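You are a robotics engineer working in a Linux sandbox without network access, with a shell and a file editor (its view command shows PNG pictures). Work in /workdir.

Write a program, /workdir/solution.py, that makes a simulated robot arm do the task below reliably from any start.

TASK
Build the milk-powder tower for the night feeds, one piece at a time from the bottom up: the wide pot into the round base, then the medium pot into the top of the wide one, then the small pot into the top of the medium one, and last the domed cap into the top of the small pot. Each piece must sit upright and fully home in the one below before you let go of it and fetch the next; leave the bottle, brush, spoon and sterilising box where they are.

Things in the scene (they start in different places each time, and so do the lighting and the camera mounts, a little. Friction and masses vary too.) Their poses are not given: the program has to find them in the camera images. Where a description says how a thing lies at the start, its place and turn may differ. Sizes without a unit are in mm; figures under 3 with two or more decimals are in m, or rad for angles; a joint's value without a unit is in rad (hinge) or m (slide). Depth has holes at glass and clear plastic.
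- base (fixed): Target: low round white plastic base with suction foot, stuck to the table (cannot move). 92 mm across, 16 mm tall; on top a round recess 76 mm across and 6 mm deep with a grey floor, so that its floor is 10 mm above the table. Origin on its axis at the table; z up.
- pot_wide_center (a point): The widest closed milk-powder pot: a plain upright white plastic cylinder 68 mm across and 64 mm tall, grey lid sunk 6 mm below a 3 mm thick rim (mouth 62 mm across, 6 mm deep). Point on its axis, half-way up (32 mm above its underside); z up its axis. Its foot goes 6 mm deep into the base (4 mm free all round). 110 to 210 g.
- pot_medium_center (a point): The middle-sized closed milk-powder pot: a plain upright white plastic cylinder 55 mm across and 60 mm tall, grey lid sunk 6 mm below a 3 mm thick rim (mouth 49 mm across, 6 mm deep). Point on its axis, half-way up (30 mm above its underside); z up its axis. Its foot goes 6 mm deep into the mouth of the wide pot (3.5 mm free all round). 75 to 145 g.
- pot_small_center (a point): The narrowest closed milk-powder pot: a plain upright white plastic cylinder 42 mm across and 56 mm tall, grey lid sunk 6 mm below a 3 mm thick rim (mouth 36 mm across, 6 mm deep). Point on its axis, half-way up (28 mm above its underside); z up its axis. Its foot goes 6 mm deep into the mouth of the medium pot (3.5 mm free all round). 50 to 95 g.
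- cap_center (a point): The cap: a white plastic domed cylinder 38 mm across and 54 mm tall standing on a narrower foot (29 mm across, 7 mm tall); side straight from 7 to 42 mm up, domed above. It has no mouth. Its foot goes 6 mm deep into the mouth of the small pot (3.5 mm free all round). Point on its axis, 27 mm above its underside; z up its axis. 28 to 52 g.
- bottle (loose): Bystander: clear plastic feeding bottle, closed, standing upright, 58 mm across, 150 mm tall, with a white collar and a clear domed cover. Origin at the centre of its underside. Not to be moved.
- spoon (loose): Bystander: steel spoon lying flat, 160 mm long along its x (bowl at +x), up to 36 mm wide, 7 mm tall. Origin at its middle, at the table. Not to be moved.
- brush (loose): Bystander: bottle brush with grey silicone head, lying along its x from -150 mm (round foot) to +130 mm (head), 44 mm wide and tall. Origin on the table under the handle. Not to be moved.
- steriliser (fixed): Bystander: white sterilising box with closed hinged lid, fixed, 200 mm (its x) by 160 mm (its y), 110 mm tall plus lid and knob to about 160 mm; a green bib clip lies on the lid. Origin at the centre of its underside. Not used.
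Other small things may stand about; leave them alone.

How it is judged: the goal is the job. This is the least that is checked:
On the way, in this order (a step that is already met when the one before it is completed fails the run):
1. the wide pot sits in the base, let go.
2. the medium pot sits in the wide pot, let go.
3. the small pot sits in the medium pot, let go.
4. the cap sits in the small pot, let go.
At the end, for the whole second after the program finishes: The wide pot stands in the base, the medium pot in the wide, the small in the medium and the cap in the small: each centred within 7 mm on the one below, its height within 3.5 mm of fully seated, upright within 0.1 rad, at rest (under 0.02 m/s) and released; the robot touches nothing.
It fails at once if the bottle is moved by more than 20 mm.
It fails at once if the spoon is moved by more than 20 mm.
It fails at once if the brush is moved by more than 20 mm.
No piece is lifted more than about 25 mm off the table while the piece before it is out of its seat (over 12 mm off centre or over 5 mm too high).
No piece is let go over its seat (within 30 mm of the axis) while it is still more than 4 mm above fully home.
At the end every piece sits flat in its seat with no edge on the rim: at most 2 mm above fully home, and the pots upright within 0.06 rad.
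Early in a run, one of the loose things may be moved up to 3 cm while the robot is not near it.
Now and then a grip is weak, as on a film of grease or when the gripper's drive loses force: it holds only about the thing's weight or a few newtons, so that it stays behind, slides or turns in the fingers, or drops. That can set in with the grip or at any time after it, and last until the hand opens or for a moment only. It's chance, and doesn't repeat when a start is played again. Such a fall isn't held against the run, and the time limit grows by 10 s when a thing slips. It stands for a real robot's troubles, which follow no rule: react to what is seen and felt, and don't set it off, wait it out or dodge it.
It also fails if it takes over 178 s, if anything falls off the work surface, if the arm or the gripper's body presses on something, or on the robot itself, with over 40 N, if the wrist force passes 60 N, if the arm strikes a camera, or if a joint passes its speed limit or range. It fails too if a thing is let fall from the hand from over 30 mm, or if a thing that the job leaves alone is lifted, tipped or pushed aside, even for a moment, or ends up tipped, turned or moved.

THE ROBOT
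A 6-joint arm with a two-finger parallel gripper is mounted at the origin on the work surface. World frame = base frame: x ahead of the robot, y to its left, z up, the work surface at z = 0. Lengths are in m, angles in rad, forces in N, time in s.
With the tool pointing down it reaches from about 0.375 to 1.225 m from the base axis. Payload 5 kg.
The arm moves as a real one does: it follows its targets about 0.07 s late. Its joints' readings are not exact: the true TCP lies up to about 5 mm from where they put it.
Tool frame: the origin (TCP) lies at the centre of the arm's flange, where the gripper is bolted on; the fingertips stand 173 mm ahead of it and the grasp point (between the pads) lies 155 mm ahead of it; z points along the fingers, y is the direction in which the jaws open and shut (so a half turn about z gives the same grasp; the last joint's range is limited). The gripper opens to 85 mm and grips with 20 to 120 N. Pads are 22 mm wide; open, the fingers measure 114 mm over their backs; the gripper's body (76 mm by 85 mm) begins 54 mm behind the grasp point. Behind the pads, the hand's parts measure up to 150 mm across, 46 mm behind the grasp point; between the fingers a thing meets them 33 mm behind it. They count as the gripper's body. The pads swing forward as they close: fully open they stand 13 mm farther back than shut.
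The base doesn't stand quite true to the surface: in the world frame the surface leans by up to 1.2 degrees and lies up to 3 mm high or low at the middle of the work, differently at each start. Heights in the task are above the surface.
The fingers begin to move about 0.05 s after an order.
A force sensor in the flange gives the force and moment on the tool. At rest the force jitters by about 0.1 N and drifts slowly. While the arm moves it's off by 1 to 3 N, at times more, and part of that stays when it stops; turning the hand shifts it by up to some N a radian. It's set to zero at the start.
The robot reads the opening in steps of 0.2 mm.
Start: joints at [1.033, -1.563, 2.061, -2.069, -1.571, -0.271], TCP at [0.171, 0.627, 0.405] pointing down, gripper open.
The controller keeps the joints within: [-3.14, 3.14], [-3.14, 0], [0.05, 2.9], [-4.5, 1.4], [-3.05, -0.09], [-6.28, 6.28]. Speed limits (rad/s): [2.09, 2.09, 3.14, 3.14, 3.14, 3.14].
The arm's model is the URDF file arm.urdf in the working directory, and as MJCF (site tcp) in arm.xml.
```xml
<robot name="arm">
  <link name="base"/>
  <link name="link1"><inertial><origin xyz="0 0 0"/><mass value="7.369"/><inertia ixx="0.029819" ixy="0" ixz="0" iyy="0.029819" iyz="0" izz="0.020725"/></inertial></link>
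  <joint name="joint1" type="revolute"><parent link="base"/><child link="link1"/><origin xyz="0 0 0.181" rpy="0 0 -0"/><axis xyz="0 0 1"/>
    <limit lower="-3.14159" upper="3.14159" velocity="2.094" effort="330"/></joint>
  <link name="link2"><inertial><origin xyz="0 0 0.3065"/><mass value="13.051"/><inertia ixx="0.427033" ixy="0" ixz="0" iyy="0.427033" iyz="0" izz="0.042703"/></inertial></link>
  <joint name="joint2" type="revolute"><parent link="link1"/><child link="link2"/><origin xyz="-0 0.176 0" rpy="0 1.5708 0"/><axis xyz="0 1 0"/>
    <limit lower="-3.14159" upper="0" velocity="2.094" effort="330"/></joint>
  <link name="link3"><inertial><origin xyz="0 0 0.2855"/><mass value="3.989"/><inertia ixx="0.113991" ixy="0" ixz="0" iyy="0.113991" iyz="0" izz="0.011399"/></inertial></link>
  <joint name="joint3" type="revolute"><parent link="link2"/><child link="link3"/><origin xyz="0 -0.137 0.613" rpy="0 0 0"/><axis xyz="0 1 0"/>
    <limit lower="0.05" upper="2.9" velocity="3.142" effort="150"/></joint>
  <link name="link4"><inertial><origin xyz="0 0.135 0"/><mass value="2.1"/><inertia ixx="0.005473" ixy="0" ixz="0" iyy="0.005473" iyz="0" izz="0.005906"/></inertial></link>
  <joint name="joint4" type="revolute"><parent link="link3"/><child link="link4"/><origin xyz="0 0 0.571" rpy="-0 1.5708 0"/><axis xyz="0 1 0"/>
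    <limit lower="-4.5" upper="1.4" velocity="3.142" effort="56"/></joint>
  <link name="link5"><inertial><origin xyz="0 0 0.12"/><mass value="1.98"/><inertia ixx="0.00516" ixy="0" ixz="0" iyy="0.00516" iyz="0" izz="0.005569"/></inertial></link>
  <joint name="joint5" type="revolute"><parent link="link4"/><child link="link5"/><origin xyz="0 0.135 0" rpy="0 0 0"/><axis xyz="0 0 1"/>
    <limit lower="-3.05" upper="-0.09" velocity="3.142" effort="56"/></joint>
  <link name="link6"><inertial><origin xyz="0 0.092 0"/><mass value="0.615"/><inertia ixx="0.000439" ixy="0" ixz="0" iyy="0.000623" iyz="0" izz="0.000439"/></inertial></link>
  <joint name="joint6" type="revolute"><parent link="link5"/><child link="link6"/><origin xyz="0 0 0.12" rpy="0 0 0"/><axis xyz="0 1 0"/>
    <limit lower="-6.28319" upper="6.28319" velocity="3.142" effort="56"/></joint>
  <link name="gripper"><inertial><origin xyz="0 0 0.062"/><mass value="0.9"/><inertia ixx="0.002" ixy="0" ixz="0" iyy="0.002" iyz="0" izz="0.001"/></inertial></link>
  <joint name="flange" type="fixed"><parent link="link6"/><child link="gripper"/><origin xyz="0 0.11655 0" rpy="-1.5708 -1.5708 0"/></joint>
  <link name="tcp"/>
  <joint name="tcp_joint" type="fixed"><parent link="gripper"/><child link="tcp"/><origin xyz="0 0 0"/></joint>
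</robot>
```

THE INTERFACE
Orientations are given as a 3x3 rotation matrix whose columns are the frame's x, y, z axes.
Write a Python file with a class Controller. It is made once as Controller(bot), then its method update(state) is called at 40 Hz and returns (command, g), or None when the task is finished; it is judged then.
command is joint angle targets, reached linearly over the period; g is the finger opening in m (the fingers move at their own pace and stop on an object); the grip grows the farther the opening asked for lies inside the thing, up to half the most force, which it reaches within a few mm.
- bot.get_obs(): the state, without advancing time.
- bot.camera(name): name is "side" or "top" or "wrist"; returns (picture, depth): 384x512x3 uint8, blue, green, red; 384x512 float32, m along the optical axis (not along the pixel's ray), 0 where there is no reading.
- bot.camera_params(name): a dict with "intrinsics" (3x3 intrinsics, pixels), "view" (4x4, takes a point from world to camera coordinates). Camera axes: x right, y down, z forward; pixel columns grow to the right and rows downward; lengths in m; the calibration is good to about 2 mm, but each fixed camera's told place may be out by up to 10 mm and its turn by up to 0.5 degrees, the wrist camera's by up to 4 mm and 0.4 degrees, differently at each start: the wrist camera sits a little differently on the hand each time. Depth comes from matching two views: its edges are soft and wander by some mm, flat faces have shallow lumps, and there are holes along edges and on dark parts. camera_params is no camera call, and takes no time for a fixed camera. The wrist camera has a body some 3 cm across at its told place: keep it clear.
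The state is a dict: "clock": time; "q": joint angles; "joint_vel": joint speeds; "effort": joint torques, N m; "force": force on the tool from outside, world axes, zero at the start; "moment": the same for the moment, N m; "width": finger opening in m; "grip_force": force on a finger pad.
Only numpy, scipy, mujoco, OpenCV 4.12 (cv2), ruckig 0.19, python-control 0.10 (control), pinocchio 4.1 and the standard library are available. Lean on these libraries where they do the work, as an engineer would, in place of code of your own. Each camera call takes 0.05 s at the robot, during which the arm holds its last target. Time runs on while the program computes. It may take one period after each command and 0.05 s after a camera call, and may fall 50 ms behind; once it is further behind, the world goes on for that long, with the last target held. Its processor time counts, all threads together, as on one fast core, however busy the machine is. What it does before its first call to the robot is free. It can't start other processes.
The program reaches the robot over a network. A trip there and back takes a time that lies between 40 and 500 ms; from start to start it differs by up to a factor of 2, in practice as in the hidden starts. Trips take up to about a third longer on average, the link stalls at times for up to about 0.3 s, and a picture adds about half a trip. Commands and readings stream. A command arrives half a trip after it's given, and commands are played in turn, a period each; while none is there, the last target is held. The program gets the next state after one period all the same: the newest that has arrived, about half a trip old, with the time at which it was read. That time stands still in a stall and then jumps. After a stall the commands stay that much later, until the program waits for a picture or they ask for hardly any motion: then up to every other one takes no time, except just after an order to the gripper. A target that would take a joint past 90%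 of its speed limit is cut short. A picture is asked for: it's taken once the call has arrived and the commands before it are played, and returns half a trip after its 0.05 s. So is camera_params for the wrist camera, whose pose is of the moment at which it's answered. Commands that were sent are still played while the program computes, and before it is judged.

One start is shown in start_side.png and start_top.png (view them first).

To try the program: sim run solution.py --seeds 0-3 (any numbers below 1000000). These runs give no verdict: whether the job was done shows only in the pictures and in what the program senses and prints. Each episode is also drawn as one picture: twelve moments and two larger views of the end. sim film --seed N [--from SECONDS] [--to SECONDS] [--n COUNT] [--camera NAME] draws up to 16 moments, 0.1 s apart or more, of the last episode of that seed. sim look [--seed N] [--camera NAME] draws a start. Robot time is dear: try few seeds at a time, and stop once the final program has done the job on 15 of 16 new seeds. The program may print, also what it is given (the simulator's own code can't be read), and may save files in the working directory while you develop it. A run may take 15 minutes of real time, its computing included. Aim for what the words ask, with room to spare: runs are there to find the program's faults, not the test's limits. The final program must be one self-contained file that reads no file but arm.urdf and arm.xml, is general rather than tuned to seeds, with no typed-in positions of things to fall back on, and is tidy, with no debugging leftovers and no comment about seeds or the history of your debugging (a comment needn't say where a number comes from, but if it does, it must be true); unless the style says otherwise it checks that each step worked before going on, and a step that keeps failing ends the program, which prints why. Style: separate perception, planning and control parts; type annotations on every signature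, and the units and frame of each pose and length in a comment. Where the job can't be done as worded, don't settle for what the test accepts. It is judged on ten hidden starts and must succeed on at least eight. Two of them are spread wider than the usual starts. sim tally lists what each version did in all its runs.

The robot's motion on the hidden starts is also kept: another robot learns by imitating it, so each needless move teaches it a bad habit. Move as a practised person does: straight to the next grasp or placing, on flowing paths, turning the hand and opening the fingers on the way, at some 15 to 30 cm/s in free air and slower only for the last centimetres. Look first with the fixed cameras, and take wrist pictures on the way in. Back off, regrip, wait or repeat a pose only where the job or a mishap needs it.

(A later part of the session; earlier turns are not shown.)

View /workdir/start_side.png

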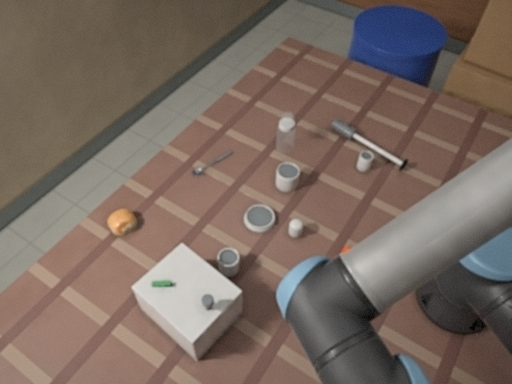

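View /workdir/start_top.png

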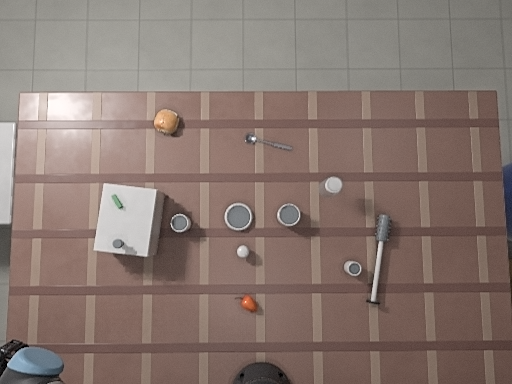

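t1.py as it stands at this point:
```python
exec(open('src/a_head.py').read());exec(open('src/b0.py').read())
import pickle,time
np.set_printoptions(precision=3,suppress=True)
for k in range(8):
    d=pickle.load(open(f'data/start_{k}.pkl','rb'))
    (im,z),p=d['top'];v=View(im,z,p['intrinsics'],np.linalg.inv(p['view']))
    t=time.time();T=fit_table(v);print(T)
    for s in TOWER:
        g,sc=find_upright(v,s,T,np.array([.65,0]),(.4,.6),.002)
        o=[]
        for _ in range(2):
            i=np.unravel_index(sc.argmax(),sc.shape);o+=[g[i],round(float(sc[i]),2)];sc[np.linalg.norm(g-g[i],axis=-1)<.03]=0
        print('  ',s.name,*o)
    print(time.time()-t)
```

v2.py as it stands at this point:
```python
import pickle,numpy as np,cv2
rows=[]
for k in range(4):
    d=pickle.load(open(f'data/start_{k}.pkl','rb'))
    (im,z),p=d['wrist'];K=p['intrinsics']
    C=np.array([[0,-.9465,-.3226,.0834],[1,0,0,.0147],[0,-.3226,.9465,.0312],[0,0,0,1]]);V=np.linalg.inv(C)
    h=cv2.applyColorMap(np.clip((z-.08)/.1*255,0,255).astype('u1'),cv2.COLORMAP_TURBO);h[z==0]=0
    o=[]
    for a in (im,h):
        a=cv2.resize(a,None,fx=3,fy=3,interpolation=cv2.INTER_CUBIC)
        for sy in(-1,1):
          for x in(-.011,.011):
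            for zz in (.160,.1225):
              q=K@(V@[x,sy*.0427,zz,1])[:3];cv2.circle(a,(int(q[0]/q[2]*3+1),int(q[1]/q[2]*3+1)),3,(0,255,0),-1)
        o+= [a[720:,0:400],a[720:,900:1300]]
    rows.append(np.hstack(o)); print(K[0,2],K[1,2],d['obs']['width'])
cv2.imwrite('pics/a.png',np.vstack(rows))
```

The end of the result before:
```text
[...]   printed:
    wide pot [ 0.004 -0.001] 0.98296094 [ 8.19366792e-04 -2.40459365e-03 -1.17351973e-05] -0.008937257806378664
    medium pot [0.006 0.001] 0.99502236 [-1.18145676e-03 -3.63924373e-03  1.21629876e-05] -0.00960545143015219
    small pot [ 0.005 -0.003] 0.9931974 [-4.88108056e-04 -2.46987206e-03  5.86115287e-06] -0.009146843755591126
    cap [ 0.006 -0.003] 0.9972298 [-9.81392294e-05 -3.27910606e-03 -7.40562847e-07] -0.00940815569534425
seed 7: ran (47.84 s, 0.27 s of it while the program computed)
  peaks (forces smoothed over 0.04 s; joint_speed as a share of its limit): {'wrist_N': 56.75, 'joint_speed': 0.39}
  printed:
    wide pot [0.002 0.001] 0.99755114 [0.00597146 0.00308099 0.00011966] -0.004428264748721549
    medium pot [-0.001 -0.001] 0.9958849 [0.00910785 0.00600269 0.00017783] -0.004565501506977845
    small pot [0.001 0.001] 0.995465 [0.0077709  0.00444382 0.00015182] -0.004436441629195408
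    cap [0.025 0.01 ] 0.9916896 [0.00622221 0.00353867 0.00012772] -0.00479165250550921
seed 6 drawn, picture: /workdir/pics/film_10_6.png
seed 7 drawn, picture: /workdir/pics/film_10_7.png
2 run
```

```bash
cd /workdir; cat > t2.py <<'E'
exec(open('src/a_head.py').read());exec(open('src/b0.py').read());exec(open('src/probe_tail.py').read())
np.set_printoptions(precision=2,suppress=True,linewidth=200)
arm=Arm();rows=[]
for k in range(2):
    log,pics=pickle.load(open(f'data/probe_{k}.pkl','rb'))
    for p in pics[1:]:
        print(p['tag'],round(p['o']['clock']-p['t0'],3),(arm.hand(p['o']['q'])-arm.hand(p['q']))[:3,3]*1000)
    for i,(st,q,g,tag) in enumerate(log):
        if k==0 and (tag=='close wide pot' and i%6==0 or tag=='close cap' and i%2==0) or (tag in('press wide pot','press cap') and i%3==0) or (tag in ('lift wide pot','open cap') and i%4==0):
            print(tag,round(st['clock'],3),'g',round(g*1e3,1),round(st['width']*1e3,1),round(st['grip_force'],1),'z',round(arm.hand(q)[2,3]*1e3,2),round(arm.hand(st['q'])[2,3]*1e3,2),st['force'])
    if k==0:
      for j in range(1,9,2):
        r=[]
        for p in pics[j:j+2]:
            z=p['z'];h=cv2.applyColorMap(np.clip((z-.08)/.22*255,0,255).astype('u1'),cv2.COLORMAP_TURBO);h[z==0]=0
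            r+=[p['im'],h]
        rows.append(np.hstack(r))
cv2.imwrite('pics/a.png',np.vstack(rows))
E
python t2.py
```

View /workdir/pics/a.png

View /workdir/pics/film_10_6.png

```text
hover wide pot 0.342 [-0.04 -0.   -0.08]
lift wide pot 0.25 [-0.03  0.02  0.01]
hover medium pot 0.258 [-0.04  0.03 -0.1 ]
lift medium pot 0.258 [-0.04  0.03 -0.  ]
hover small pot 0.267 [-0.06  0.02 -0.11]
lift small pot 0.242 [ 0.04 -0.01  0.07]
hover cap 0.283 [-0.09  0.   -0.11]
lift cap 0.267 [0.02 0.01 0.06]
close wide pot 5.867 g 68.0 85.0 0.0 z 50.92 52.12 [-0.67 -4.33 -0.12]
close wide pot 6.017 g 68.0 81.6 0.0 z 50.92 50.81 [-0.77 -4.67  0.52]
close wide pot 6.158 g 68.0 68.2 11.4 z 50.92 51.08 [-3.23 -4.65  7.74]
close wide pot 6.308 g 68.0 68.2 11.7 z 50.92 51.18 [-2.75 -4.45  5.91]
close wide pot 6.467 g 68.0 68.2 11.7 z 50.92 51.18 [-2.75 -4.61  6.04]
close wide pot 6.617 g 67.0 68.2 11.7 z 50.92 51.16 [-2.83 -4.57  6.12]
close wide pot 6.767 g 67.0 67.6 31.7 z 50.92 51.35 [-4.32 -4.86 10.24]
close wide pot 6.917 g 67.0 67.5 32.0 z 50.92 51.34 [-3.81 -4.78  9.97]
close wide pot 7.067 g 67.0 67.5 32.0 z 50.92 51.36 [-3.9  -4.92  9.99]
close wide pot 7.217 g 67.0 67.5 32.0 z 50.92 51.36 [-3.79 -4.81 10.09]
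close wide pot 7.333 g 66.0 67.5 32.0 z 50.92 51.36 [-3.72 -5.02  9.95]
close wide pot 7.508 g 66.0 67.2 53.0 z 50.92 51.4 [-6.36 -5.47 18.56]
close wide pot 7.642 g 66.0 67.0 57.4 z 50.92 51.52 [-4.9  -4.96 13.77]
close wide pot 7.808 g 66.0 67.0 57.4 z 50.92 51.53 [-4.99 -5.14 13.7 ]
close wide pot 7.967 g 66.0 67.0 57.4 z 50.92 51.52 [-4.99 -4.93 13.91]
close wide pot 8.117 g 65.0 67.0 57.4 z 50.92 51.54 [-5.14 -5.06 13.69]
close wide pot 8.267 g 65.0 66.9 62.6 z 50.92 51.56 [-5.76 -5.38 15.  ]
close wide pot 8.408 g 65.0 66.9 62.7 z 50.92 51.58 [-5.57 -4.97 14.7 ]
close wide pot 8.567 g 65.0 66.9 62.7 z 50.92 51.57 [-5.56 -5.3  14.91]
close wide pot 8.717 g 65.0 66.9 62.7 z 50.92 51.57 [-5.45 -5.3  14.73]
close wide pot 8.858 g 63.0 66.9 62.7 z 50.92 51.56 [-5.48 -5.39 14.75]
close wide pot 9.017 g 63.0 66.9 62.7 z 50.92 51.57 [-5.59 -5.09 14.8 ]
close wide pot 9.167 g 63.0 66.9 62.7 z 50.92 51.55 [-5.47 -5.23 14.43]
close wide pot 9.317 g 63.0 66.9 62.7 z 50.92 51.57 [-5.62 -5.24 14.57]
close wide pot 9.458 g 63.0 66.9 62.7 z 50.92 51.59 [-5.42 -5.32 14.62]
close wide pot 9.6 g 58.0 66.9 62.7 z 50.92 51.56 [-5.48 -5.21 14.75]
close wide pot 9.767 g 58.0 66.9 62.7 z 50.92 51.56 [-5.57 -5.18 14.83]
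close wide pot 9.917 g 58.0 66.9 62.7 z 50.92 51.55 [-5.44 -5.11 14.7 ]
close wide pot 10.05 g 58.0 66.9 62.7 z 50.92 51.58 [-5.27 -5.24 14.68]
close wide pot 10.217 g 58.0 66.9 62.7 z 50.92 51.55 [-5.65 -5.12 14.6 ]
lift wide pot 10.283 g 58.0 66.9 62.7 z 51.04 51.57 [-5.41 -5.21 14.69]
lift wide pot 10.408 g 58.0 66.9 62.7 z 53.23 51.56 [-5.4  -5.26 14.71]
lift wide pot 10.5 g 58.0 66.9 63.8 z 58.5 51.61 [-3.2  -4.86 10.51]
lift wide pot 10.617 g 58.0 66.7 67.0 z 64.87 52.96 [-0.78 -4.71 -1.54]
lift wide pot 10.708 g 58.0 66.7 67.0 z 69.48 56.51 [-1.7  -4.5  -2.02]
lift wide pot 10.817 g 58.0 66.7 67.0 z 70.91 63.07 [-1.49 -3.85 -1.21]
press wide pot 11.883 g 58.0 66.7 67.0 z 52.72 67.48 [-1.42 -3.8  -1.26]
press wide pot 11.925 g 58.0 66.7 67.0 z 52.42 65.48 [-0.31 -4.94 -0.95]
press wide pot 12.05 g 58.0 66.7 67.0 z 52.12 58.41 [-1.14 -4.2  -1.28]
press wide pot 12.108 g 58.0 66.7 67.0 z 51.82 55.66 [-0.43 -4.23 -1.54]
press wide pot 12.192 g 58.0 66.7 67.0 z 51.52 53.28 [-0.39 -4.9  -1.22]
press wide pot 12.258 g 58.0 66.7 67.0 z 51.22 52.73 [-0.11 -4.72 -1.28]
press wide pot 12.35 g 58.0 66.7 67.0 z 50.92 52.51 [-0.4  -4.89 -1.14]
press wide pot 12.425 g 58.0 66.7 67.0 z 50.62 52.22 [-0.56 -4.77 -1.18]
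press wide pot 12.492 g 58.0 66.7 67.0 z 50.32 51.98 [-0.72 -4.61 -1.02]
press wide pot 12.575 g 58.0 66.7 67.4 z 50.02 51.7 [-2.72 -4.79  5.12]
press wide pot 12.625 g 58.0 66.7 67.7 z 49.72 51.68 [-3.44 -4.26  8.87]
press wide pot 12.725 g 58.0 66.7 68.4 z 49.62 51.61 [-5.64 -4.59 16.75]
press wide pot 12.792 g 58.0 66.7 68.9 z 49.62 51.56 [-7.04 -4.93 21.34]
press wide pot 12.875 g 58.0 66.7 69.5 z 49.62 51.49 [-8.79 -4.93 27.49]
press wide pot 12.95 g 58.0 66.7 70.0 z 49.62 51.45 [-10.79  -5.19  33.18]
press wide pot 13.025 g 58.0 66.7 70.5 z 49.62 51.38 [-12.66  -5.53  38.97]
press wide pot 13.092 g 58.0 66.7 70.9 z 49.62 51.36 [-13.67  -5.66  42.2 ]
press wide pot 13.175 g 58.0 66.7 70.9 z 49.62 51.38 [-13.21  -5.91  41.09]
close cap 41.083 g 28.0 85.0 0.0 z 38.49 41.88 [-0.87 -5.1   0.02]
close cap 41.117 g 28.0 85.0 0.0 z 38.49 40.51 [-0.7  -5.17  0.42]
close cap 41.167 g 28.0 85.0 0.0 z 38.49 39.17 [-0.94 -5.03  0.1 ]
close cap 41.233 g 28.0 85.0 0.0 z 38.49 38.46 [-0.51 -5.06  0.42]
close cap 41.283 g 28.0 79.5 0.0 z 38.49 38.39 [-0.62 -5.    0.46]
close cap 41.333 g 28.0 72.8 0.0 z 38.49 38.42 [-0.73 -4.82  0.5 ]
close cap 41.383 g 28.0 65.8 0.0 z 38.49 38.45 [-0.78 -4.85  0.59]
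close cap 41.433 g 28.0 58.5 0.0 z 38.49 38.46 [-0.7  -4.88  0.67]
close cap 41.475 g 28.0 52.4 0.0 z 38.49 38.49 [-0.58 -4.96  0.74]
close cap 41.517 g 28.0 46.1 0.0 z 38.49 38.48 [-0.84 -4.93  0.62]
close cap 41.583 g 28.0 36.5 57.9 z 38.49 38.55 [-7.31 -4.57 24.56]
close cap 41.633 g 28.0 36.3 58.9 z 38.49 38.79 [-2.94 -4.2  10.38]
close cap 41.667 g 28.0 36.3 58.9 z 38.49 38.8 [-2.67 -4.2   9.5 ]
close cap 41.717 g 28.0 36.3 58.9 z 38.49 38.78 [-2.74 -4.31  9.47]
close cap 41.767 g 28.0 36.3 58.9 z 38.49 38.8 [-2.68 -4.34  9.54]
press cap 43.333 g 28.0 36.2 59.9 z 40.49 45.61 [-1.44 -4.97 -0.39]
press cap 43.358 g 28.0 36.2 59.9 z 40.19 44.37 [-1.34 -4.22 -0.54]
press cap 43.358 g 28.0 36.2 59.9 z 39.89 44.37 [-1.34 -4.22 -0.54]
press cap 43.358 g 28.0 36.2 59.9 z 39.59 44.37 [-1.34 -4.22 -0.54]
press cap 43.617 g 28.0 36.2 59.9 z 39.29 40.41 [-1.44 -4.57 -0.83]
press cap 43.717 g 28.0 36.2 59.9 z 38.99 40.45 [-1.2  -4.22 -0.83]
press cap 43.792 g 28.0 36.2 59.9 z 38.69 40.26 [-1.04 -4.16 -0.54]
press cap 43.85 g 28.0 36.2 59.9 z 38.39 40.04 [-1.19 -4.73 -0.47]
press cap 43.933 g 28.0 36.2 59.9 z 38.09 39.7 [-1.17 -4.89 -0.68]
press cap 44.017 g 28.0 36.2 59.9 z 37.79 39.37 [-1.24 -4.45 -0.92]
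press cap 44.092 g 28.0 36.2 59.9 z 37.49 39.07 [-1.06 -4.56 -0.42]
press cap 44.167 g 28.0 36.3 60.5 z 37.19 38.82 [-3.61 -4.31  8.15]
press cap 44.242 g 28.0 36.3 61.2 z 37.09 38.75 [-5.56 -4.51 15.56]
press cap 44.317 g 28.0 36.3 62.0 z 37.09 38.67 [-7.77 -4.86 24.04]
press cap 44.383 g 28.0 36.3 62.8 z 37.09 38.62 [-10.02  -4.87  31.4 ]
press cap 44.467 g 28.0 36.3 63.6 z 37.09 38.55 [-12.75  -4.59  40.4 ]
press cap 44.508 g 28.0 36.3 64.1 z 37.09 38.5 [-13.95  -4.65  44.57]
press cap 44.617 g 28.0 36.3 65.2 z 37.09 38.44 [-19.5   -4.66  54.65]
press cap 44.692 g 28.0 36.3 65.1 z 37.09 38.45 [-19.    -4.84  53.36]
open cap 44.767 g 85.0 36.3 65.1 z 37.09 38.44 [-18.79  -4.79  53.19]
open cap 44.867 g 85.0 36.3 65.1 z 37.09 38.46 [-18.64  -4.87  52.96]
open cap 44.958 g 85.0 45.8 0.0 z 37.09 37.58 [-1.73 -4.73 -0.33]
open cap 45.042 g 85.0 58.1 0.0 z 37.09 37.17 [-1.25 -4.74 -0.15]
open cap 45.15 g 85.0 73.4 0.0 z 37.09 37.09 [-0.93 -5.03  0.01]
open cap 45.267 g 85.0 85.0 0.0 z 37.47 37.09 [-1.18 -4.94 -0.14]
open cap 45.367 g 85.0 85.0 0.0 z 41.32 37.08 [-1.1  -5.11 -0.12]
open cap 45.467 g 85.0 85.0 0.0 z 51.25 37.35 [-1.26 -5.33 -0.36]
open cap 45.567 g 85.0 85.0 0.0 z 67.77 40.38 [-0.89 -5.83 -1.39]
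open cap 45.658 g 85.0 85.0 0.0 z 89.74 48.12 [-0.2  -5.62 -1.42]
open cap 45.767 g 85.0 85.0 0.0 z 114.9 64.42 [-1.09 -4.59 -0.97]
open cap 45.85 g 85.0 85.0 0.0 z 140.44 80.07 [-0.59 -4.72 -1.25]
open cap 45.967 g 85.0 85.0 0.0 z 163.45 108.15 [-1.76 -4.28  0.18]
open cap 46.067 g 85.0 85.0 0.0 z 181.49 133.91 [-0.25 -5.27  0.79]
open cap 46.142 g 85.0 85.0 0.0 z 193.1 151.4 [-0.25 -3.79  0.44]
open cap 46.25 g 85.0 85.0 0.0 z 198.31 172.99 [-0.36 -5.33  0.34]
open cap 46.367 g 85.0 85.0 0.0 z 199.19 189.94 [-0.95 -4.76  1.27]
hover wide pot 0.408 [-0.05  0.02 -0.1 ]
lift wide pot 0.375 [-0.09  0.07 -0.05]
hover medium pot 0.333 [-0.06  0.01 -0.13]
lift medium pot 0.35 [0.   0.   0.04]
hover small pot 0.292 [-0.06  0.02 -0.14]
lift small pot 0.333 [-0.01  0.01  0.03]
hover cap 0.417 [-0.02 -0.   -0.05]
lift cap 0.417 [ 0.03 -0.    0.04]
lift wide pot 10.45 g 58.0 66.7 62.5 z 53.14 53.53 [-0.53 -3.61 15.46]
lift wide pot 10.483 g 58.0 66.7 62.5 z 55.33 53.53 [-0.48 -3.64 15.5 ]
lift wide pot 10.65 g 58.0 66.7 62.5 z 60.61 53.51 [-0.4  -3.71 15.35]
lift wide pot 10.742 g 58.0 66.6 63.7 z 66.98 53.57 [ 1.65 -4.61 10.59]
lift wide pot 10.85 g 58.0 66.6 67.1 z 71.58 54.79 [ 3.68 -6.48 -2.2 ]
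lift wide pot 10.925 g 58.0 66.6 67.1 z 73.01 57.96 [ 3.29 -6.69 -2.1 ]
press wide pot 12.133 g 58.0 66.6 67.1 z 54.83 59.26 [ 3.55 -6.79 -2.05]
press wide pot 12.192 g 58.0 66.6 67.1 z 54.53 56.83 [ 3.2  -6.7  -2.24]
press wide pot 12.225 g 58.0 66.6 67.1 z 54.23 55.89 [ 3.19 -6.62 -1.91]
press wide pot 12.225 g 58.0 66.6 67.1 z 53.93 55.89 [ 3.19 -6.62 -1.91]
press wide pot 12.433 g 58.0 66.6 67.1 z 53.63 54.67 [ 3.31 -7.04 -1.02]
press wide pot 12.517 g 58.0 66.6 67.1 z 53.33 54.68 [ 3.35 -7.13 -0.93]
press wide pot 12.592 g 58.0 66.6 67.1 z 53.03 54.42 [ 3.67 -7.27 -0.85]
press wide pot 12.65 g 58.0 66.6 67.1 z 52.73 54.2 [ 3.39 -7.25 -1.19]
press wide pot 12.75 g 58.0 66.6 67.1 z 52.43 53.78 [ 3.37 -7.12 -1.69]
press wide pot 12.8 g 58.0 66.6 67.7 z 52.13 53.67 [ 1.11 -5.86  6.51]
press wide pot 12.892 g 58.0 66.6 68.6 z 51.93 53.59 [-0.77 -4.25 14.67]
press wide pot 12.958 g 58.0 66.6 69.2 z 51.93 53.53 [-1.78 -3.6  20.47]
press wide pot 13.025 g 58.0 66.6 69.7 z 51.93 53.47 [-3.5  -2.92 26.13]
press wide pot 13.117 g 58.0 66.6 70.5 z 51.93 53.4 [-5.33 -2.16 34.09]
press wide pot 13.2 g 58.0 66.6 71.2 z 51.93 53.33 [-6.85 -0.83 41.19]
press wide pot 13.25 g 58.0 66.6 71.2 z 51.93 53.31 [-6.75 -1.18 41.73]
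press wide pot 13.35 g 58.0 66.6 71.1 z 51.93 53.33 [-6.43 -1.36 40.75]
press cap 44.9 g 28.0 36.0 59.9 z 46.07 51.64 [ 3.17 -6.56 -0.68]
press cap 44.983 g 28.0 36.0 59.9 z 45.77 47.94 [ 3.16 -6.75 -0.35]
press cap 45.067 g 28.0 36.0 59.9 z 45.47 46.29 [ 3.76 -6.28 -0.78]
press cap 45.133 g 28.0 36.0 59.9 z 45.17 45.95 [ 3.62 -6.23 -0.1 ]
press cap 45.192 g 28.0 36.0 59.9 z 44.87 45.86 [ 3.62 -6.15  0.15]
press cap 45.292 g 28.0 36.0 59.9 z 44.57 45.5 [ 4.15 -6.13 -0.39]
press cap 45.367 g 28.0 36.0 59.9 z 44.27 45.2 [ 3.7  -6.35 -0.22]
press cap 45.425 g 28.0 36.0 59.9 z 43.97 44.97 [ 3.81 -6.12 -0.06]
press cap 45.508 g 28.0 36.0 59.9 z 43.67 44.65 [ 3.82 -6.11  0.03]
press cap 45.583 g 28.0 36.0 60.2 z 43.37 44.34 [ 1.94 -5.81  6.24]
press cap 45.658 g 28.0 36.0 61.2 z 43.27 44.29 [-0.49 -4.46 15.  ]
press cap 45.742 g 28.0 36.0 62.2 z 43.27 44.2 [-3.21 -3.57 24.61]
press cap 45.792 g 28.0 36.0 62.5 z 43.27 44.17 [-3.98 -3.79 26.93]
press cap 45.883 g 28.0 36.0 63.3 z 43.27 44.11 [-5.6  -3.09 33.51]
press cap 45.933 g 28.0 36.0 63.3 z 43.27 44.12 [-5.94 -2.92 33.52]
press cap 46.033 g 28.0 36.0 63.3 z 43.27 44.12 [-5.96 -2.96 32.96]
press cap 46.1 g 28.0 36.0 63.3 z 43.27 44.13 [-5.76 -3.17 32.7 ]
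open cap 46.125 g 85.0 36.0 63.3 z 43.27 44.13 [-5.78 -3.16 32.92]
open cap 46.233 g 85.0 36.0 63.3 z 43.27 44.12 [-5.86 -3.28 32.75]
open cap 46.333 g 85.0 36.0 63.3 z 43.27 44.13 [-5.72 -3.25 32.61]
open cap 46.433 g 85.0 46.8 0.0 z 43.27 43.49 [ 3.27 -6.7  -0.2 ]
open cap 46.542 g 85.0 62.8 0.0 z 43.27 43.3 [ 3.58 -6.6  -0.1 ]
open cap 46.633 g 85.0 75.5 0.0 z 43.28 43.27 [ 3.66 -6.58 -0.03]
open cap 46.725 g 85.0 84.8 0.0 z 44.87 43.29 [ 3.65 -6.45  0.05]
open cap 46.825 g 85.0 85.0 0.0 z 51.39 43.26 [ 3.55 -6.59 -0.07]
open cap 46.908 g 85.0 85.0 0.0 z 64.3 43.45 [ 3.63 -6.95 -0.71]
open cap 47.033 g 85.0 85.0 0.0 z 83.21 47.45 [ 3.38 -6.83 -2.14]
open cap 47.125 g 85.0 85.0 0.0 z 106.42 55.93 [ 3.54 -7.03 -1.98]
open cap 47.217 g 85.0 85.0 0.0 z 131.41 69.8 [ 2.69 -6.98 -1.41]
open cap 47.325 g 85.0 85.0 0.0 z 155.32 90.4 [ 3.74 -6.38 -1.69]
open cap 47.442 g 85.0 85.0 0.0 z 175.51 118.55 [ 3.72 -5.48 -1.05]
open cap 47.533 g 85.0 85.0 0.0 z 190.01 141.39 [ 2.24 -4.48 -0.71]
open cap 47.633 g 85.0 85.0 0.0 z 198.07 162.66 [ 3.21 -6.98 -0.18]
open cap 47.717 g 85.0 85.0 0.0 z 200.64 178.18 [ 3.49 -6.32  0.34]
```

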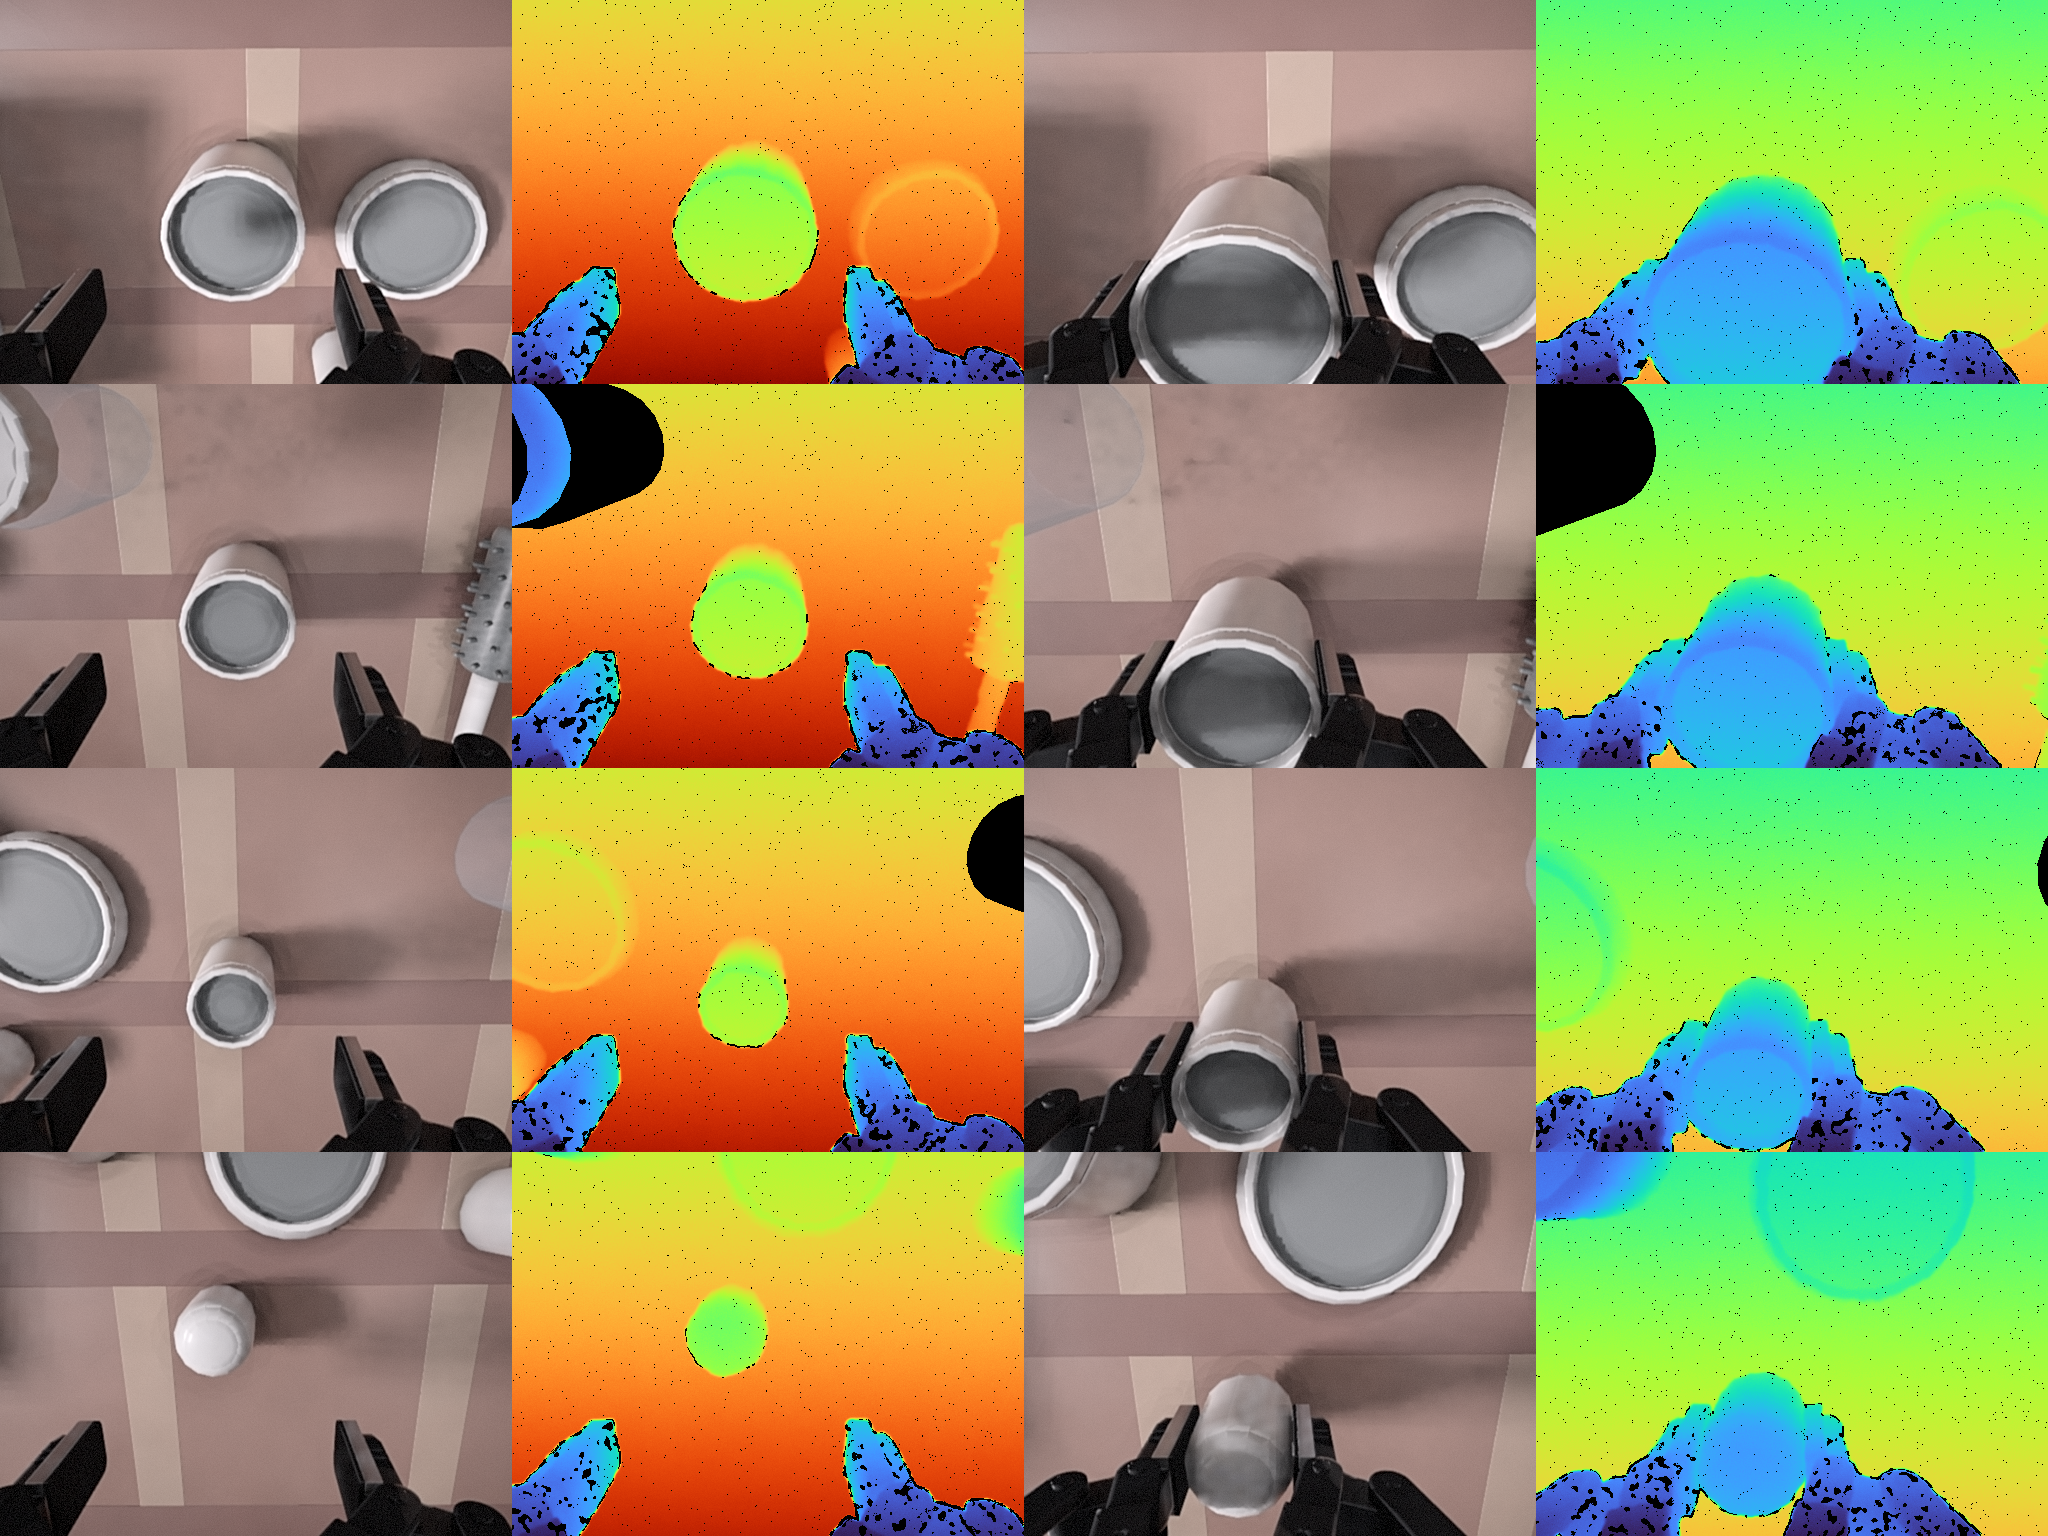

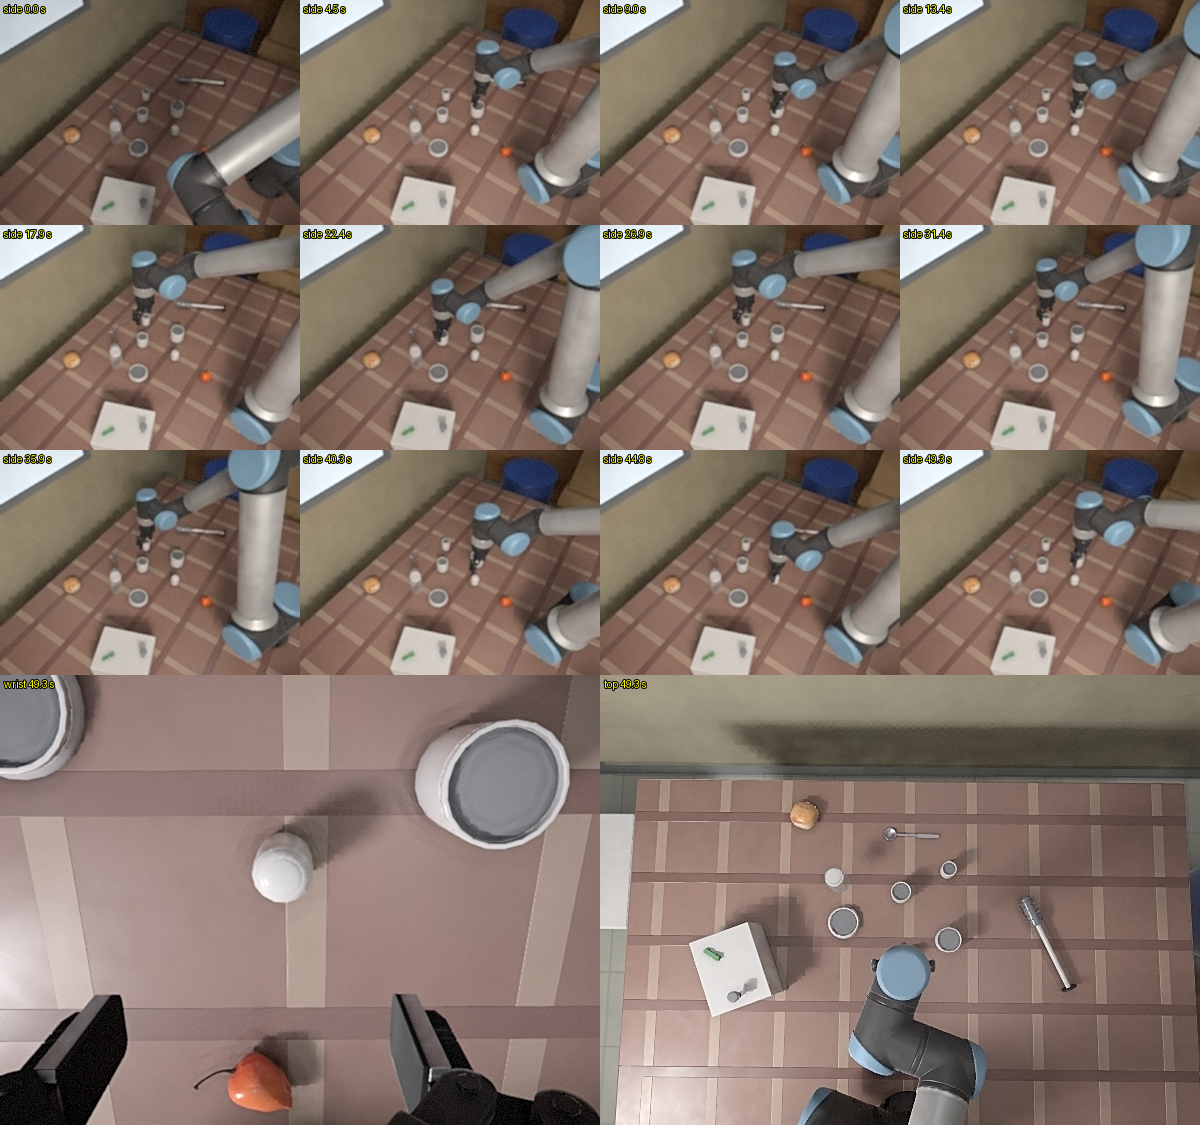

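```bash
cd /workdir; cat > t3.py <<'E'
exec(open('src/a_head.py').read());exec(open('src/b0.py').read());exec(open('src/probe_tail.py').read())
np.set_printoptions(precision=2,suppress=True,linewidth=200)
arm=Arm()
def profile(s):
    if s.mouth: return np.array([[0,s.floor],[s.mouth,s.floor],[s.mouth,s.height],[s.radius,s.height],[s.radius,0]])
    a=np.linspace(0,np.pi/2,6)
    return np.r_[np.c_[s.radius*np.sin(a),.042+.012*np.cos(a)],[[s.radius,.007]]]
def rh(P,f,ax):
    d=P-f;h=d@ax;return np.c_[np.linalg.norm(d-h[:,None]*ax,axis=1),h]
def sdf(s,x):
    pr=profile(s);a=pr[:-1];e=pr[1:]-a;d=x[:,None]-a;t=np.clip((d*e).sum(-1)/(e*e).sum(-1),0,1);o=d-t[...,None]*e
    n=np.linalg.norm(o,axis=-1);i=n.argmin(1);k=np.arange(len(x));return n[k,i]*np.sign(e[i,0]*o[k,i,1]-e[i,1]*o[k,i,0])
rows=[]
for k in range(2):
    log,pics=pickle.load(open(f'data/probe_{k}.pkl','rb'));r=[]
    for j,p in enumerate(pics[1:]):
        s=TOWER[1+j//2];v=View(p['im'],p['z'],p['p']['intrinsics'],np.linalg.inv(p['p']['view']));H=arm.hand(p['q']);ax=-H[:3,2]
        T=fit_table(v)
        if j%2==0:
            g,sc=find_upright(v,s,T,H[:2,3],(.07,.07),.001);sc=ndimage.gaussian_filter(sc,2);f=T.lift(g[np.unravel_index(sc.argmax(),sc.shape)]);ax=T.up
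        else: f=H[:3,3]-s.grasp_height*ax
        jobs=[(s,f,ax)]
        if j==0 and k==0:
            g,sc=find_upright(v,BASE,T,H[:2,3],(.15,.15),.001);sc=ndimage.gaussian_filter(sc,2);jobs.append((BASE,T.lift(g[np.unravel_index(sc.argmax(),sc.shape)]),ax))
        for s,f,ax in jobs:
            P,ok=v.cloud(2);P=P[ok];x=rh(P,f,ax);L=transform(np.linalg.inv(H),P)
            m=(x[:,0]<s.radius+.006)&(x[:,1]>.004)&(x[:,1]<s.height+.006)
            if j%2: m&=~((abs(L[:,1])>s.radius-.005)&(abs(L[:,0])<.018))
            P=P[m];e1,e2=across(ax)
            def un(y): return f+y[:3], unit(ax+y[3]*e1+y[4]*e2)
            o=least_squares(lambda y:sdf(s,rh(P,*un(y))),np.zeros(5),loss='cauchy',f_scale=.0007,x_scale=[1,1,1,30,30],diff_step=None)
            o3=least_squares(lambda y:sdf(s,rh(P,*un(np.r_[y,0,0]))),np.zeros(3),loss='cauchy',f_scale=.0007)
            F,A=un(o.x);Hi=np.linalg.inv(H)
            print(p['tag'],s.name,len(P),'d',o3.x*1e3,'tilt',np.degrees(o.x[3:]),'inhand foot',transform(Hi,F)*1e3,transform(Hi,f+o3.x)*1e3,'h',round(T.height(f+o3.x)*1e3,2),'res',np.median(abs(o.fun))*1e3)
            a=np.zeros((520,380,3),'u1');x=rh(P,F,A)
            for q in x:a[np.clip(int(500-q[1]*7000),0,519),np.clip(int(q[0]*7000),0,379)]=255
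            cv2.polylines(a,[(profile(s)*[7000,-7000]+[0,500]).astype('i4')],False,(0,0,255));r.append(a)
    if k==0: rows=r
rows.append(rows[0]*0)
cv2.imwrite('pics/a.png',np.vstack([np.hstack(rows[:5]),np.hstack(rows[5:10])]))
E
python t3.py
```

View /workdir/pics/a.png

```text
hover wide pot wide pot 4390 d [-0.32 -0.52  0.  ] tilt [ 0.02 -0.05] inhand foot [ -0.06   1.2  109.56] [ -0.04   1.24 109.56] h 0.01 res 0.3810083942222611
hover wide pot base 3970 d [-1.97 -2.61 -0.26] tilt [0.31 0.08] inhand foot [-24.88 108.38 109.28] [-24.69 108.34 109.3 ] h -0.21 res 0.5632565800905284
lift wide pot wide pot 8054 d [-0.92  1.22 -0.92] tilt [ 0.23 -0.49] inhand foot [-1.29 -1.03 44.91] [-0.94 -1.2  44.92] h 16.91 res 0.3161460729402994
hover medium pot medium pot 3027 d [-0.58 -0.95  0.05] tilt [0.02 0.05] inhand foot [ -3.25   3.63 105.36] [ -3.24   3.6  105.36] h 0.06 res 0.36160062722287445
lift medium pot medium pot 5797 d [-0.69  1.32 -0.6 ] tilt [ 0.24 -0.6 ] inhand foot [-1.1  -1.12 40.61] [-0.7  -1.31 40.61] h 19.26 res 0.32018688668530515
hover small pot small pot 1921 d [-0.61  0.35 -0.01] tilt [ 0.16 -0.32] inhand foot [ -1.3    0.03 101.58] [ -1.21   0.24 101.57] h -0.01 res 0.3660965830068752
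lift small pot small pot 3656 d [-0.83  1.16 -0.45] tilt [ 0.29 -0.51] inhand foot [-1.17 -0.94 37.47] [-0.84 -1.16 37.45] h 19.39 res 0.31143484636007684
hover cap cap 1440 d [-0.92 -0.31 -0.18] tilt [-0.03 -0.72] inhand foot [22.53 -8.52 99.37] [22.52 -8.14 99.37] h -0.17 res 0.3924738733127877
lift cap cap 2667 d [-1.23  1.22 -0.58] tilt [ 0.98 -0.05] inhand foot [-1.26 -0.7  34.58] [-1.24 -1.22 34.58] h 19.31 res 0.32015975629749915
hover wide pot wide pot 4618 d [-0.72 -0.79 -0.1 ] tilt [-0.05  0.06] inhand foot [  4.72   1.64 105.17] [  4.68   1.68 105.17] h -0.11 res 0.3755869796589588
lift wide pot wide pot 8154 d [-0.35 -1.25 -1.21] tilt [-0.15 -0.2 ] inhand foot [-0.48  1.12 45.21] [-0.34  1.25 45.22] h 18.8 res 0.32517536216307086
hover medium pot medium pot 3235 d [-0.13 -1.32 -0.09] tilt [0.07 0.02] inhand foot [  7.22   0.26 100.49] [  7.21   0.22 100.49] h -0.09 res 0.38415013919295554
lift medium pot medium pot 5901 d [ 0.25 -1.31 -0.89] tilt [-0.2   0.02] inhand foot [ 0.27  1.16 40.89] [ 0.26  1.31 40.88] h 19.19 res 0.3095147305696433
hover small pot small pot 2014 d [-0.6  -0.86 -0.11] tilt [-0.24  0.11] inhand foot [ 5.77  3.59 96.98] [ 5.7   3.76 96.97] h -0.12 res 0.37826746181341026
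lift small pot small pot 3637 d [-0.18 -1.3  -0.69] tilt [-0.31 -0.03] inhand foot [-0.19  1.09 37.7 ] [-0.17  1.3  37.69] h 19.37 res 0.31577191588702536
hover cap cap 1491 d [-0.8  -0.91 -0.32] tilt [-0.52  0.55] inhand foot [ 6.75  3.56 94.91] [ 6.47  3.81 94.92] h -0.32 res 0.3787740855181986
lift cap cap 2600 d [-0.46 -1.25 -0.98] tilt [0.12 0.22] inhand foot [-0.34  1.31 34.98] [-0.45  1.25 34.99] h 19.05 res 0.35586333669753756
```

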